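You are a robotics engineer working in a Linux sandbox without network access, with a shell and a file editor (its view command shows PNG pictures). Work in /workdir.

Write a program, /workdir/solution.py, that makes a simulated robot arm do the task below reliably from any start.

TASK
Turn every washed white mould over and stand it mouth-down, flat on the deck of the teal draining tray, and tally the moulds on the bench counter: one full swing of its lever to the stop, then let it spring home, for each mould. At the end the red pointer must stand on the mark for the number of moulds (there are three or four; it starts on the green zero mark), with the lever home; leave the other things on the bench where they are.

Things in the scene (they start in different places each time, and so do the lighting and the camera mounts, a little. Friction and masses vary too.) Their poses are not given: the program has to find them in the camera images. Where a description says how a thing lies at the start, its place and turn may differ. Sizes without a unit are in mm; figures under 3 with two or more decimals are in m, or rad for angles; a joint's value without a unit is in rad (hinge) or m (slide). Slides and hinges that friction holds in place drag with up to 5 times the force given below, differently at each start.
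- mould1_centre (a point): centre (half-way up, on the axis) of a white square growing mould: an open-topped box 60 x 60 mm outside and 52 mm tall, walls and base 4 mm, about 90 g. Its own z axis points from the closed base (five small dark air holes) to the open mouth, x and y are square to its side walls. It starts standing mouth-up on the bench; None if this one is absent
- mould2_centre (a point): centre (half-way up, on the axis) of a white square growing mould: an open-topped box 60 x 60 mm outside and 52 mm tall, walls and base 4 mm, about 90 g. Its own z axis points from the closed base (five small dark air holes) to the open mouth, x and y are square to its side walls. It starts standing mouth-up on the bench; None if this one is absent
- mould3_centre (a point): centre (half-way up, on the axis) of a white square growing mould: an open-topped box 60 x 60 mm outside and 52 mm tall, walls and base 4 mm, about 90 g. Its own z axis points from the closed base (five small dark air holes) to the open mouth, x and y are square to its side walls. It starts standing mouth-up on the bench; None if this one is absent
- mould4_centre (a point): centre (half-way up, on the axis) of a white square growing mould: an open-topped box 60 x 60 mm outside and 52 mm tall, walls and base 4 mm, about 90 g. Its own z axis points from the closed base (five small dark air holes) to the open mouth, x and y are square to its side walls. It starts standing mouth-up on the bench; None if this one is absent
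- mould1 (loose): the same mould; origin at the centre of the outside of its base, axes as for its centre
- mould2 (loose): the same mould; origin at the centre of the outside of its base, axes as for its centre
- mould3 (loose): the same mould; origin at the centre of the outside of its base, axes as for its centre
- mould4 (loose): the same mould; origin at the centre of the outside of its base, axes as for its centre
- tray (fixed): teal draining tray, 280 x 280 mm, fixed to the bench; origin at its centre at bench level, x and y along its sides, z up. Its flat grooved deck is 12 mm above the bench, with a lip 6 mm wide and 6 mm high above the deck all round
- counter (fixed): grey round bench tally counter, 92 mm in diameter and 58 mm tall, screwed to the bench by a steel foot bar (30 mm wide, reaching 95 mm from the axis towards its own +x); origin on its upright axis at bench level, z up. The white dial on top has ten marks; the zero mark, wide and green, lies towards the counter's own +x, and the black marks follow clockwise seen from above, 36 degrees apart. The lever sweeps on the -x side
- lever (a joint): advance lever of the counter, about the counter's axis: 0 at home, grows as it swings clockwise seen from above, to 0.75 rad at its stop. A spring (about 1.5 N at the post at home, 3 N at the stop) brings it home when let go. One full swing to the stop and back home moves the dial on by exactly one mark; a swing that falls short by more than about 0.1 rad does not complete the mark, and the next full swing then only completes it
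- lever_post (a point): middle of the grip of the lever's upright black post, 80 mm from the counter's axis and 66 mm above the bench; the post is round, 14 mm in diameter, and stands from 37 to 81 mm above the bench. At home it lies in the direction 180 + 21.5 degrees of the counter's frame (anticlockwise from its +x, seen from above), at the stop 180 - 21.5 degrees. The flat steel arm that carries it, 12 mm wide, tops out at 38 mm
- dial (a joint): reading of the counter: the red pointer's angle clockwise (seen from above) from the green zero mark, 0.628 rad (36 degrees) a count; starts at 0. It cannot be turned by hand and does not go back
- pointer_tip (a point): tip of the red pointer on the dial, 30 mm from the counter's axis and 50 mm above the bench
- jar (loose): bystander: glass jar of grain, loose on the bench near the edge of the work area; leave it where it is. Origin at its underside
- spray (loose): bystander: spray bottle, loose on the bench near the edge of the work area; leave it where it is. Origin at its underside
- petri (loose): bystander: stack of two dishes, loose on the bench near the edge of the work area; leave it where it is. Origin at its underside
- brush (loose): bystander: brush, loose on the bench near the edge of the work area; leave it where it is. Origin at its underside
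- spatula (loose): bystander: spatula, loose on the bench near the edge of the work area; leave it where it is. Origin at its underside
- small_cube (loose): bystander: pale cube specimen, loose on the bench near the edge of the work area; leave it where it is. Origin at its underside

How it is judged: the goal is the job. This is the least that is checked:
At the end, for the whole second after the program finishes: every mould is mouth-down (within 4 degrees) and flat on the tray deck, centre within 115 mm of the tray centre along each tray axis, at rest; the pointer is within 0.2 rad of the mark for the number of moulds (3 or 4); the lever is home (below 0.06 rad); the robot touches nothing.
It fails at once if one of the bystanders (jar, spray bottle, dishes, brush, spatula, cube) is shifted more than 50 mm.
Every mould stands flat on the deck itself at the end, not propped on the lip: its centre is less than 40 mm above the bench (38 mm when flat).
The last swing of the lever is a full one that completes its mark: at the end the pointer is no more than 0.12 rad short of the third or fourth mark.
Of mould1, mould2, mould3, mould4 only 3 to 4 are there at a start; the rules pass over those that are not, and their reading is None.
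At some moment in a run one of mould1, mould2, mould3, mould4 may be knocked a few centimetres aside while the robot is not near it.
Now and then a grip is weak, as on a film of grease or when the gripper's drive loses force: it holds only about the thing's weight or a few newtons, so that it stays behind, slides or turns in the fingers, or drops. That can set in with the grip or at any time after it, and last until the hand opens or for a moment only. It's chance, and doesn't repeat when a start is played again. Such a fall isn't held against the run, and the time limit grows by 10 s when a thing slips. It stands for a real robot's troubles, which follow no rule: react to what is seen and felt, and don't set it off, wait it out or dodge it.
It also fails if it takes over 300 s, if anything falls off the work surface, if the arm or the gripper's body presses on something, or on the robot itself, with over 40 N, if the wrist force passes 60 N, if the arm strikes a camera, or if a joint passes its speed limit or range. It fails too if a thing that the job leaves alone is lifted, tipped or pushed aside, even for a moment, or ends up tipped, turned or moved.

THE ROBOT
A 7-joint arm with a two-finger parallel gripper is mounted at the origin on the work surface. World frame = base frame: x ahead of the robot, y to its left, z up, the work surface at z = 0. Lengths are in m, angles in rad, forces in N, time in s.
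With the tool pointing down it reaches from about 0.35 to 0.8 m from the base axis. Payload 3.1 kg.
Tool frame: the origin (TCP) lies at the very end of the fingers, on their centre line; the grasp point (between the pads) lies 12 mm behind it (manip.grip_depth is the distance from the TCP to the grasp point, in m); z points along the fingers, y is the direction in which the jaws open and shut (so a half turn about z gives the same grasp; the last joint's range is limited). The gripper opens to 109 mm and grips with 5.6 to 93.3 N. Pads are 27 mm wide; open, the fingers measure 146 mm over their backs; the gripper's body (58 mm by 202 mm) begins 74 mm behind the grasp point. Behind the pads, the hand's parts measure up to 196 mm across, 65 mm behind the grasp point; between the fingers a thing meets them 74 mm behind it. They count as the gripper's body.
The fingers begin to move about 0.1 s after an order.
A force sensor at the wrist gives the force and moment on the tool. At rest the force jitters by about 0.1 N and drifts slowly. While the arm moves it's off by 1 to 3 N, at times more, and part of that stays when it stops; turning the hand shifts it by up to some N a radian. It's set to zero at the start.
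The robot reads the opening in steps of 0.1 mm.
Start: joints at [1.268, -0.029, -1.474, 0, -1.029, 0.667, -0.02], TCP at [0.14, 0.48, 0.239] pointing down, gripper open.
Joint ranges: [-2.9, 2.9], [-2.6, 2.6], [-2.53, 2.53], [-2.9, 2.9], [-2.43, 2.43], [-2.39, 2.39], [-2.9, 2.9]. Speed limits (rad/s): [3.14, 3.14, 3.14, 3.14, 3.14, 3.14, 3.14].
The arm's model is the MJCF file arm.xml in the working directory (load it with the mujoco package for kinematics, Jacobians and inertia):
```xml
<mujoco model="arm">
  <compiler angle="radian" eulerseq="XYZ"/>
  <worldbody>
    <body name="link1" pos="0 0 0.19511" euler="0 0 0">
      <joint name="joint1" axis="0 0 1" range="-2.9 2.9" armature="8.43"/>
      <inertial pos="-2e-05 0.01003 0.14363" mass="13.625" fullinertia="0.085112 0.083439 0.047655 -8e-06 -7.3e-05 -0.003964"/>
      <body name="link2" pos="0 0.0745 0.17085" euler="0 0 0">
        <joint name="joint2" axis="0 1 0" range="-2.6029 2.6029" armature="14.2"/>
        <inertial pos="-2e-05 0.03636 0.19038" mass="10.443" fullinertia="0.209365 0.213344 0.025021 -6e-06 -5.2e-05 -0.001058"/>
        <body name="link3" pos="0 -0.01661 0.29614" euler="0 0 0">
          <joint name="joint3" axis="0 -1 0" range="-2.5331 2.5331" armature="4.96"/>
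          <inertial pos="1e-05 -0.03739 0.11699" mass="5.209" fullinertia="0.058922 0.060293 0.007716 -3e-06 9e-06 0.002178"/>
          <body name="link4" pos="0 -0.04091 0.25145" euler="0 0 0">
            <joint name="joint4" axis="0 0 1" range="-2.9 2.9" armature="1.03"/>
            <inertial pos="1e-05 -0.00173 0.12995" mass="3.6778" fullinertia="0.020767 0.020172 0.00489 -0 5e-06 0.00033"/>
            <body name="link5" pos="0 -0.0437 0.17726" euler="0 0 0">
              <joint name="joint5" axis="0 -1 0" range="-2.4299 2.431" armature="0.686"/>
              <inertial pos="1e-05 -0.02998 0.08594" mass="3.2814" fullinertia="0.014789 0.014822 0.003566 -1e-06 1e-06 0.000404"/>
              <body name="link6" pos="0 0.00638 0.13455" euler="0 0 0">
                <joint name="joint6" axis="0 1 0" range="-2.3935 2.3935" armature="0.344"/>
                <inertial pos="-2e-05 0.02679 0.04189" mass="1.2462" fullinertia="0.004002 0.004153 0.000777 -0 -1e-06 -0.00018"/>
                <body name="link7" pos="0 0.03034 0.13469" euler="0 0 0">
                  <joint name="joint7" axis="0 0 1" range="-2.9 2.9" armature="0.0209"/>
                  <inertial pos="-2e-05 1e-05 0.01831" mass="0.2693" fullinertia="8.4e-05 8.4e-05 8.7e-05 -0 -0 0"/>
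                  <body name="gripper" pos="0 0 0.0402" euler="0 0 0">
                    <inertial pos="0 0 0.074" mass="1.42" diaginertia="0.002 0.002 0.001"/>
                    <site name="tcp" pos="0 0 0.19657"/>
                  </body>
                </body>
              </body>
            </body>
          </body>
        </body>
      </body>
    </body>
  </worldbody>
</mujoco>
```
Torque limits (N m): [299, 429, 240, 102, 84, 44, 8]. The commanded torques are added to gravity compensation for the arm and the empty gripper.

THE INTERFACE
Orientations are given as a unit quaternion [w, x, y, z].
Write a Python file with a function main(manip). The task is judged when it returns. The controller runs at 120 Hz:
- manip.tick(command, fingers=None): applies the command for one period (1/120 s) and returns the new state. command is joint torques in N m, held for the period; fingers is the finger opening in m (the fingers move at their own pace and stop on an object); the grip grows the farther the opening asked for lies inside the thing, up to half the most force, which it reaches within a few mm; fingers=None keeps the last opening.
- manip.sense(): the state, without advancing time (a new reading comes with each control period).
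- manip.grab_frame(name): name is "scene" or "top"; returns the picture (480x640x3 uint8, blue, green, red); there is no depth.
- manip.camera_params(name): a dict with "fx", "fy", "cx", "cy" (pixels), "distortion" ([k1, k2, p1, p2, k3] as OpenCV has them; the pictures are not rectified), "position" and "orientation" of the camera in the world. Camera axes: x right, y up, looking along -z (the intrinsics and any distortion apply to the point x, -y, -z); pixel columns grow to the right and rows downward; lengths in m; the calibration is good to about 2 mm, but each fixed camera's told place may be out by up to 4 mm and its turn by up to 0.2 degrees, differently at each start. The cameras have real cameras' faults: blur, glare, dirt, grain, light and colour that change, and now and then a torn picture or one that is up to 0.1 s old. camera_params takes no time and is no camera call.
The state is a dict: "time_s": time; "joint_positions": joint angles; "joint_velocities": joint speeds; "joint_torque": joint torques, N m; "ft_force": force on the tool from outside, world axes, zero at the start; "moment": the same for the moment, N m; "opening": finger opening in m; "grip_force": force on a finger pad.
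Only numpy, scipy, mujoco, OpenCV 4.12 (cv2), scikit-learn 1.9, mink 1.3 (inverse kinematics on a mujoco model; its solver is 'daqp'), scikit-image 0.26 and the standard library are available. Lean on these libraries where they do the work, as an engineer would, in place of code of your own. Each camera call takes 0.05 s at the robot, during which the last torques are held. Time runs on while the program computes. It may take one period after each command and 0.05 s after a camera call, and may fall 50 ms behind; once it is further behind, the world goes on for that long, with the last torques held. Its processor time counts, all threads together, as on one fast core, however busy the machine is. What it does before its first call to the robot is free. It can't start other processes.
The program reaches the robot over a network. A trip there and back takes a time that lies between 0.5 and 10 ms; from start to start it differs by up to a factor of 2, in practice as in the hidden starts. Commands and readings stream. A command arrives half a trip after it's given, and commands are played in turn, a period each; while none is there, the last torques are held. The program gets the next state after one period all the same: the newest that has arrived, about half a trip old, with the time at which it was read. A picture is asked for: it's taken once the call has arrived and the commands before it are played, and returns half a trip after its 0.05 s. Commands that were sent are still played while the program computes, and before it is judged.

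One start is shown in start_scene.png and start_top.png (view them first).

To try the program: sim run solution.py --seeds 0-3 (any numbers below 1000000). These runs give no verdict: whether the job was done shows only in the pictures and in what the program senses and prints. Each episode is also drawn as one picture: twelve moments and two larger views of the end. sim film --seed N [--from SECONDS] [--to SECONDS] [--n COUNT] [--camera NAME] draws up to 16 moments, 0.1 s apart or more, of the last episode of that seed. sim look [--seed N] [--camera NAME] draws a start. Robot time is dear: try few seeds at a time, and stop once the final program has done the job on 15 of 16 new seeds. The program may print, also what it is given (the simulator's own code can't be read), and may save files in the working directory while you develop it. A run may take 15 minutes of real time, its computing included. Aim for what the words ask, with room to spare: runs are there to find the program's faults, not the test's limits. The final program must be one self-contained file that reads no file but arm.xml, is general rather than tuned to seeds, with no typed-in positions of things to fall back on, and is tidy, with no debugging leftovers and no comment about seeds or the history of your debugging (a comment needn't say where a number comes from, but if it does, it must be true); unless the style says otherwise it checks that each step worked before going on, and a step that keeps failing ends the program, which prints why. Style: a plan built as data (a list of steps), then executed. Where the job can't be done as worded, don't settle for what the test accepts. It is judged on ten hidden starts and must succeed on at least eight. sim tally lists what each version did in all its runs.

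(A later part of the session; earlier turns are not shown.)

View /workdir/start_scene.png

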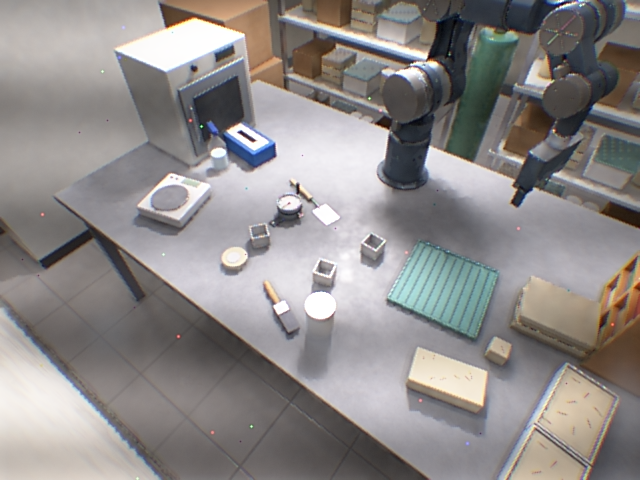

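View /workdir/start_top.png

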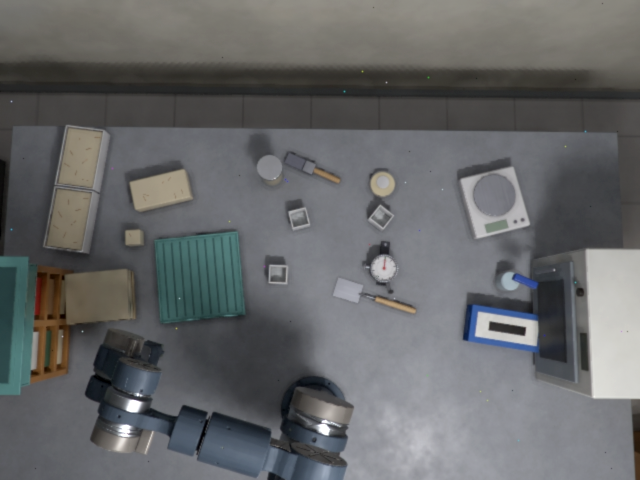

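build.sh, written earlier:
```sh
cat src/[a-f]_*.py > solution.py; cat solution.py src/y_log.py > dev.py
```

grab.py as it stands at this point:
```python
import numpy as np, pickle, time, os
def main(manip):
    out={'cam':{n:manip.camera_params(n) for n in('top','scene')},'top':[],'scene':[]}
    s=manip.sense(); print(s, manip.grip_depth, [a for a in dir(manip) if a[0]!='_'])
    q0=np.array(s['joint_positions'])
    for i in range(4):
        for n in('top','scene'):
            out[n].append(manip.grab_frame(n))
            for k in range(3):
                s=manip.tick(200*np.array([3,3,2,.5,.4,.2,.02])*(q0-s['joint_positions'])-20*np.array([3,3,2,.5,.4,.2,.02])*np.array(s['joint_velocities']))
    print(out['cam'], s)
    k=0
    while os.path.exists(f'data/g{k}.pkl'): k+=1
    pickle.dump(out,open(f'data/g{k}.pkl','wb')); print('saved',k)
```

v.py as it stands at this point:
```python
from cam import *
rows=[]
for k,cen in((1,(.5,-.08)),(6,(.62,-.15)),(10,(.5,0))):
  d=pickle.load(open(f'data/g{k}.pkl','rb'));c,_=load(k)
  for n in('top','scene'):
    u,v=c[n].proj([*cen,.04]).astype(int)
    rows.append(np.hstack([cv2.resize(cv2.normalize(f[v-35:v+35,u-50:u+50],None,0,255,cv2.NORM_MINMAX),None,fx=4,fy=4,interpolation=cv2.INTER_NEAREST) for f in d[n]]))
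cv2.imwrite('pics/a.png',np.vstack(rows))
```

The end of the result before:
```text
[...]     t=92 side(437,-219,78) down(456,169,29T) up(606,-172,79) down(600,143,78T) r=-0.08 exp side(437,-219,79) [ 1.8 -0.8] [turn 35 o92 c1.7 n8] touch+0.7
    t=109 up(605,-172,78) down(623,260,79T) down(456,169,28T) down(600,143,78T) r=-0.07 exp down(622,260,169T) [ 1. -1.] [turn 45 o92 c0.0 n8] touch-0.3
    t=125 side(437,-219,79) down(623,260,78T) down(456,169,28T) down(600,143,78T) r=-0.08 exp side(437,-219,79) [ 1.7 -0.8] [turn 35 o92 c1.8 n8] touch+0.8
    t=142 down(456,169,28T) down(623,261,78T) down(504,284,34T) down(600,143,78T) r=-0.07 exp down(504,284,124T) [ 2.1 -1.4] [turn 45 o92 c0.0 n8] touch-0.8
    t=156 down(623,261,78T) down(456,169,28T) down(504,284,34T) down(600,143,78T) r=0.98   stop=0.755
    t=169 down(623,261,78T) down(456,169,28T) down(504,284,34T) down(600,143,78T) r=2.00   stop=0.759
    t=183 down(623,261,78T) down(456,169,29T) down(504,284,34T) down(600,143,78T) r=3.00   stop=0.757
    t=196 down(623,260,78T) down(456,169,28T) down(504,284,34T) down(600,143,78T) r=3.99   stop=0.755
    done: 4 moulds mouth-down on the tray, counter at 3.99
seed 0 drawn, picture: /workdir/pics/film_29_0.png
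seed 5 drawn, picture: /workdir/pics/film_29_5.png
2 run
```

```bash
cd /workdir; cat > df3.py <<'E'
import pickle,cv2,numpy as np
for k in (5,13):
    f=open(f'data/s{k}.pkl','rb');o=[]
    try:
        while True:o.append(pickle.load(f))
    except EOFError: pass
    def cen(r):
        p=r['pics'][0][165:205,365:405].astype(float);w=np.clip((p[...,2]-p[...,0])/p.sum(2)+.03,0,.08);y,x=np.indices(w.shape);return np.array([(w*x).sum(),(w*y).sum()])/w.sum()
    print(k,'dishes moved (mm):',((cen(o[-1])-cen(o[1]))*3.25).round(2))
E
python df3.py; sh build.sh; md5sum solution.py; sim run solution.py --seeds 100-107
```

```text
5 dishes moved (mm): [ 0.82 -2.1 ]
13 dishes moved (mm): [-0.03 -0.04]
13c75af8f6261b491c2b51a641f5b83d  solution.py
seed 100: ran (187.52 s, 9.73 s of it while the program computed)
  peaks (forces smoothed over 0.04 s; joint_speed as a share of its limit): {'wrist_N': 14.41, 'joint_speed': 0.64}
  printed:
    done: 4 moulds mouth-down on the tray, counter at 4.00
seed 101: ran (192.37 s, 9.03 s of it while the program computed)
  peaks (forces smoothed over 0.04 s; joint_speed as a share of its limit): {'wrist_N': 13.34, 'joint_speed': 0.64}
  printed:
    Descend: the fingers came down on something
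    done: 4 moulds mouth-down on the tray, counter at 4.02
seed 102: ran (137.58 s, 5.66 s of it while the program computed)
  peaks (forces smoothed over 0.04 s; joint_speed as a share of its limit): {'wrist_N': 12.6, 'joint_speed': 0.64}
  printed:
    done: 3 moulds mouth-down on the tray, counter at 3.00
seed 103: ran (151.1 s, 7.21 s of it while the program computed)
  peaks (forces smoothed over 0.04 s; joint_speed as a share of its limit): {'wrist_N': 12.12, 'joint_speed': 0.64}
  printed:
    CheckHold: the mould has slipped out of the fingers
    done: 3 moulds mouth-down on the tray, counter at 2.99
seed 104: ran (204.99 s, 10.32 s of it while the program computed)
  peaks (forces smoothed over 0.04 s; joint_speed as a share of its limit): {'wrist_N': 13.42, 'joint_speed': 0.64}
  printed:
    CheckHold: the mould has slipped out of the fingers
    CheckHold: the mould has slipped out of the fingers
    done: 4 moulds mouth-down on the tray, counter at 4.01
seed 105: ran (155.42 s, 8.08 s of it while the program computed)
  peaks (forces smoothed over 0.04 s; joint_speed as a share of its limit): {'wrist_N': 11.19, 'joint_speed': 0.64}
  printed:
    done: 3 moulds mouth-down on the tray, counter at 3.02
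seed 106: ran (141.62 s, 6.57 s of it while the program computed)
  peaks (forces smoothed over 0.04 s; joint_speed as a share of its limit): {'wrist_N': 12.22, 'joint_speed': 0.64}
  printed:
    done: 3 moulds mouth-down on the tray, counter at 3.01
seed 107: ran (126.86 s, 6.39 s of it while the program computed)
  peaks (forces smoothed over 0.04 s; joint_speed as a share of its limit): {'wrist_N': 15.17, 'joint_speed': 0.64}
  printed:
    Descend: the fingers came down on something
    Descend: the fingers came down on something
    Descend: the fingers came down on something
    stopped: Tally(mark=1) is still not met after 3 tries
seed 100 drawn, picture: /workdir/pics/film_37_100.png
seed 101 drawn, picture: /workdir/pics/film_37_101.png
seed 102 drawn, picture: /workdir/pics/film_37_102.png
seed 103 drawn, picture: /workdir/pics/film_37_103.png
seed 104 drawn, picture: /workdir/pics/film_37_104.png
seed 105 drawn, picture: /workdir/pics/film_37_105.png
seed 106 drawn, picture: /workdir/pics/film_37_106.png
seed 107 drawn, picture: /workdir/pics/film_37_107.png
8 run
```

View /workdir/pics/film_37_107.png

```bash
cd /workdir; sim run grab.py --seeds 107 | grep saved; sim run grab.py --seeds 101 | grep saved; cat > v3.py <<'E'
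import pickle,types,sys
exec(open('solution.py').read())
ims=[]
for k in map(int,sys.argv[1:]):
    d=pickle.load(open(f'data/g{k}.pkl','rb'));it={n:iter(d[n]*9) for n in('top','scene')}
    e=Eyes(types.SimpleNamespace(camera_params=lambda n:d['cam'][n],grab_frame=lambda n:next(it[n])),np.array([.14,.48,.39]));s=e.survey();print(s.counter,s.moulds)
    row=[]
    for c in e.cameras:
        im=cv2.resize(c.picture.astype(np.uint8),None,fx=8,fy=8,interpolation=cv2.INTER_CUBIC)
        for u in c.project(s.clutter): cv2.circle(im,(u*8+3.5).astype(int),1,(0,255,255))
        u,v=(c.project(level(s.counter.xy,.04))*8).astype(int);row.append(im[v-350:v+350,u-400:u+400])
    ims.append(np.hstack(row))
cv2.imwrite('pics/a.png',np.vstack(ims))
E
python v3.py 12 13
```

View /workdir/pics/a.png

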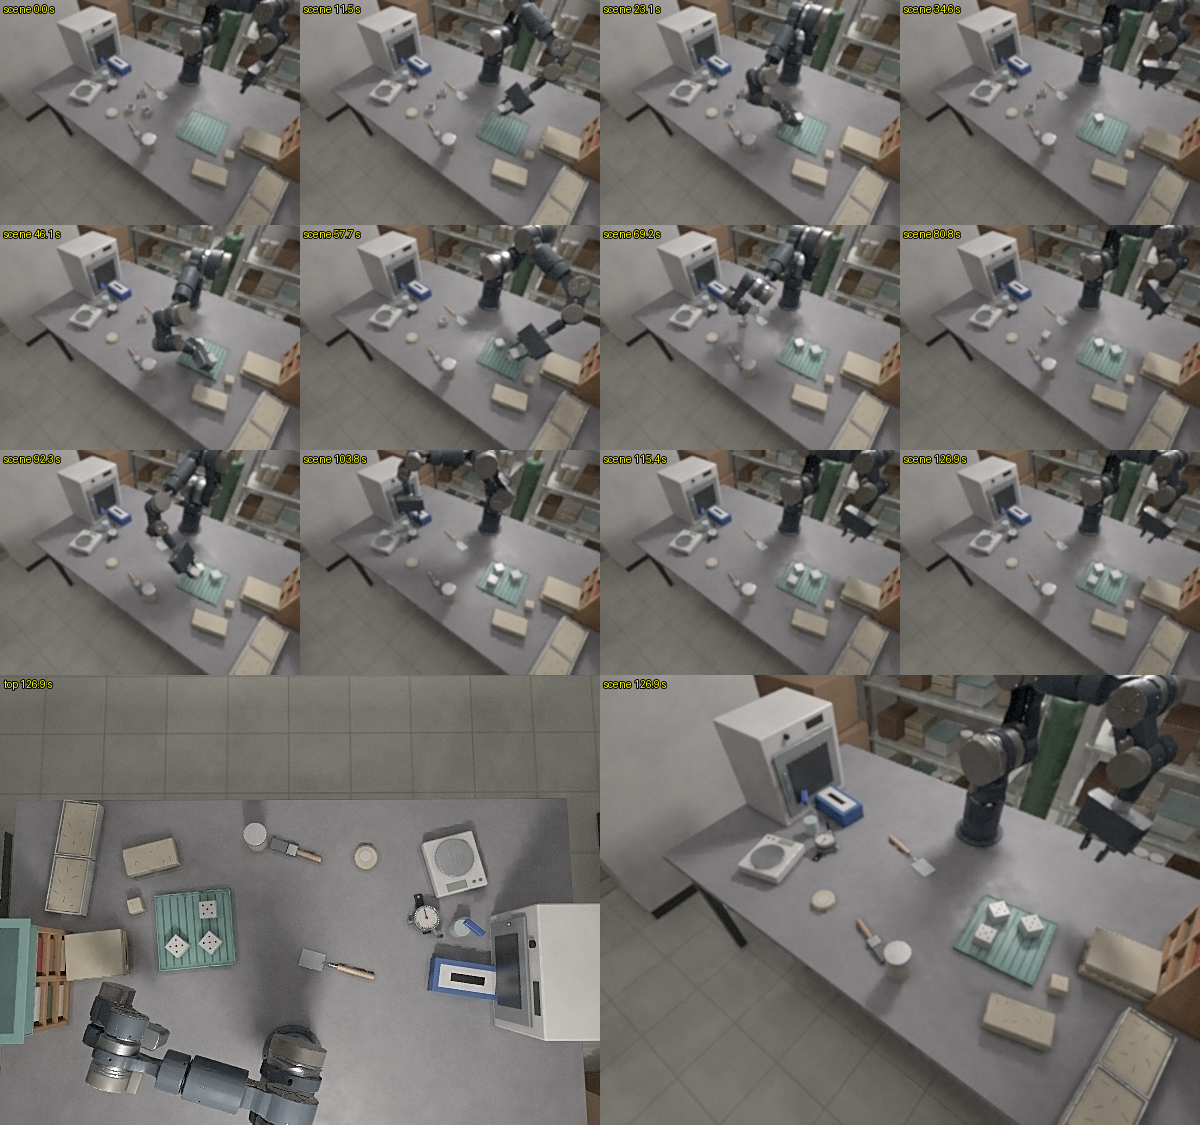

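```text
    saved 12
    saved 13
Counter(xy=array([ 0.49463901, -0.49186606]), yaw=np.float64(0.21644215783309367)) [Mould(xy=array([ 0.61273255, -0.18309986]), yaw=np.float64(0.47972446345393566), stance='up', floor=0.0), Mould(xy=array([ 0.56376739, -0.06413444]), yaw=np.float64(1.1887936034304427), stance='up', floor=0.0), Mould(xy=array([ 0.42577276, -0.21577277]), yaw=np.float64(0.7548100635901795), stance='up', floor=0.0)]
Counter(xy=array([ 0.59199725, -0.33206709]), yaw=np.float64(6.082092037264633)) [Mould(xy=array([0.47423733, 0.06527299]), yaw=np.float64(0.145103383466122), stance='up', floor=0.0), Mould(xy=array([ 0.52227864, -0.07176498]), yaw=np.float64(0.24158061046558033), stance='up', floor=0.0), Mould(xy=array([ 0.66090816, -0.11045514]), yaw=np.float64(1.296073407852086), stance='up', floor=0.0), Mould(xy=array([ 0.4990737 , -0.26100104]), yaw=np.float64(0.7943752808999915), stance='up', floor=0.0)]
```

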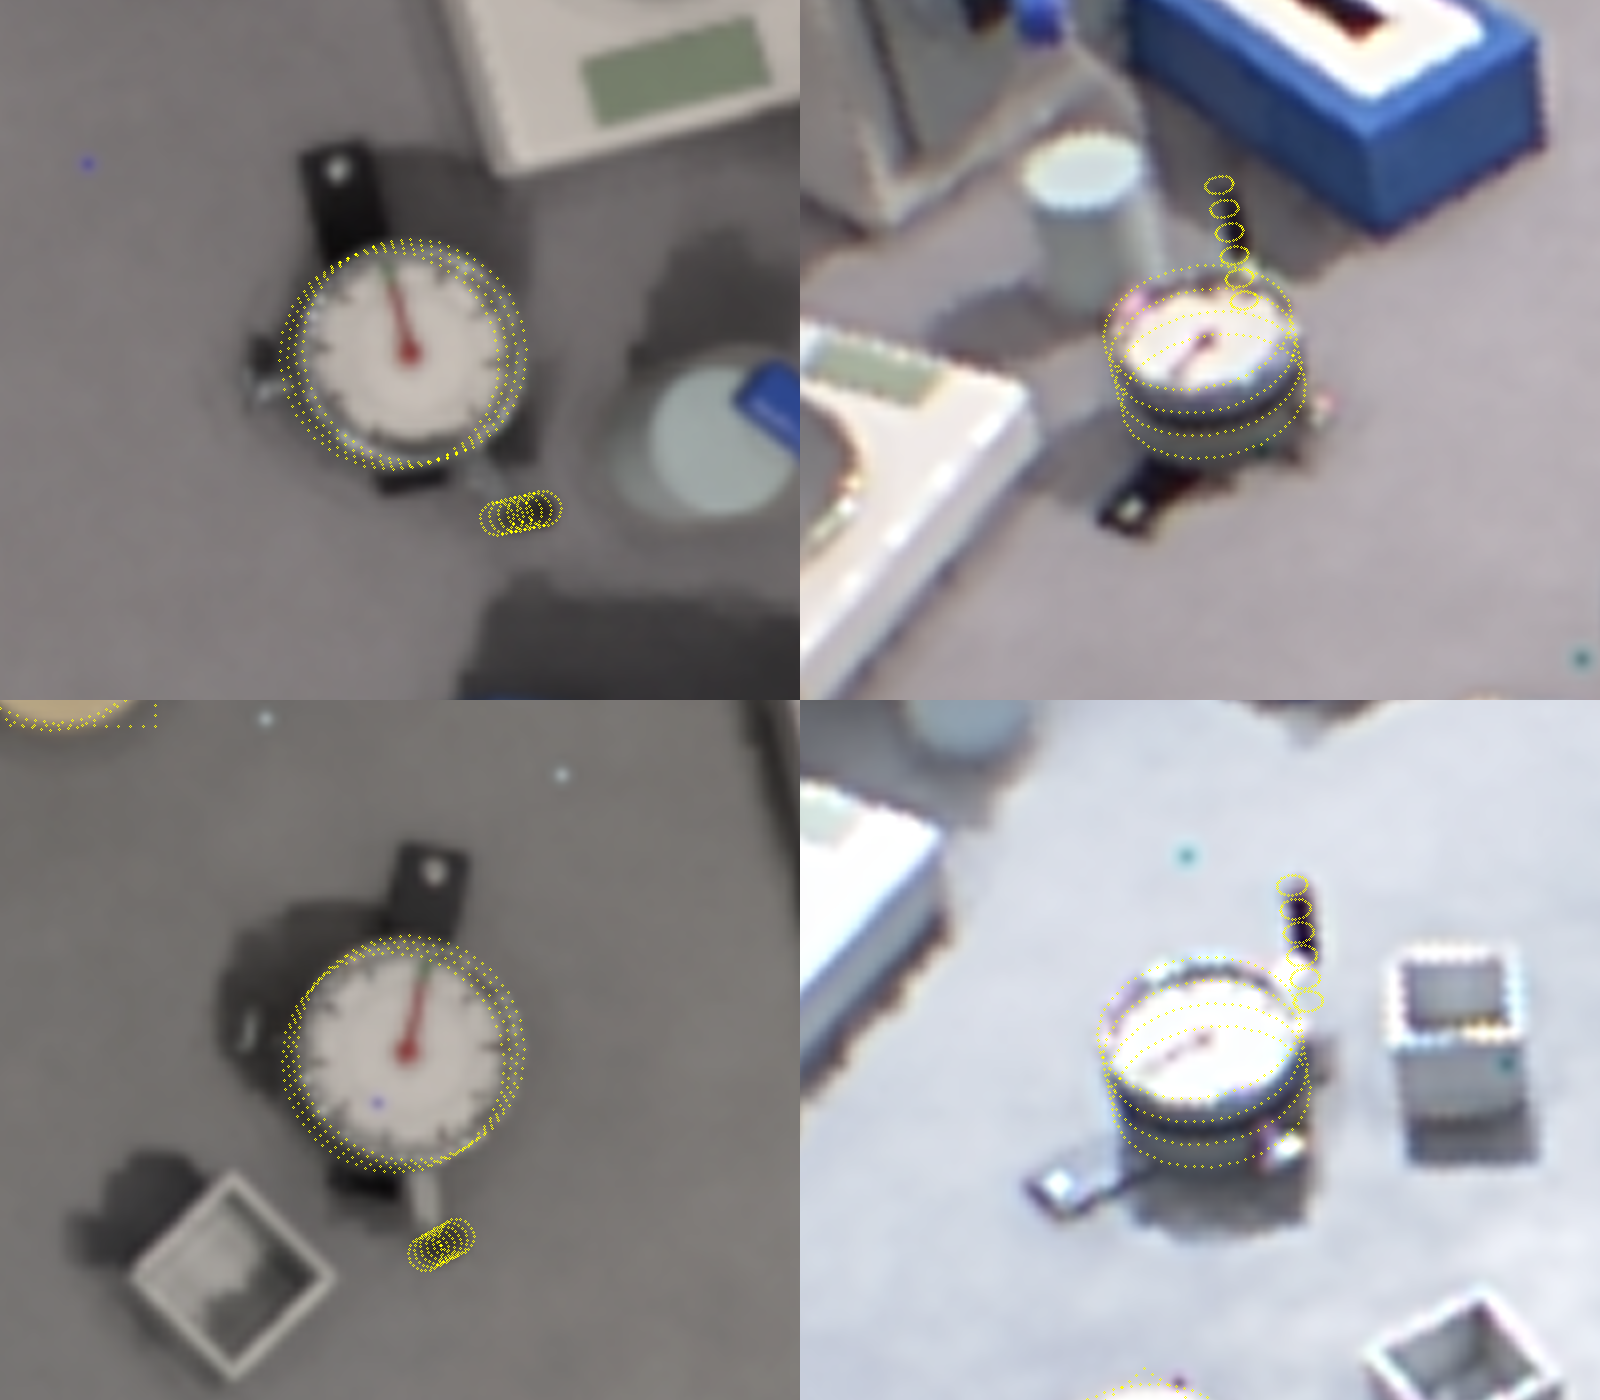

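```bash
cd /workdir; cat > v4.py <<'E'
import pickle,types,sys
exec(open('solution.py').read())
rows=[[],[]];E=[]
for k in range(14):
    d=pickle.load(open(f'data/g{k}.pkl','rb'));it={n:iter(d[n]*9) for n in('top','scene')}
    e=Eyes(types.SimpleNamespace(camera_params=lambda n:d['cam'][n],grab_frame=lambda n:next(it[n])),np.array([.14,.48,.39]));s=e.survey();E.append(e)
    for r,c in zip(rows,e.cameras):
        u,v=c.project(np.array([.45,-.62,.09])).astype(int);r.append(cv2.resize(cv2.normalize(c.picture[v-36:v+36,u-28:u+28],None,0,255,cv2.NORM_MINMAX).astype(np.uint8),None,fx=5,fy=5,interpolation=cv2.INTER_CUBIC))
cv2.imwrite('pics/a.png',np.vstack([np.hstack(r[i:i+7]) for i in(0,7) for r in rows]))
e=E[12];o=[]
for c in e.cameras:
    row=[]
    for z in(0,.06,.09,.12,.15,.18):
        X,Y=np.meshgrid(np.arange(.6,.2,-.001),np.arange(-.46,-.76,-.001),indexing='ij');p=c.project(np.dstack([X,Y,X*0+z])).astype(np.float32)
        im=cv2.remap(c.picture,p,None,cv2.INTER_CUBIC).clip(0,255).astype(np.uint8);im[::50]=(0,200,200);im[:,40::50]=(0,200,200);cv2.putText(im,str(z),(5,20),0,.6,(0,0,255));row.append(im)
    o.append(np.hstack(row))
cv2.imwrite('pics/b.png',np.vstack(o))
E
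python v4.py
```

View /workdir/pics/a.png

View /workdir/pics/b.png

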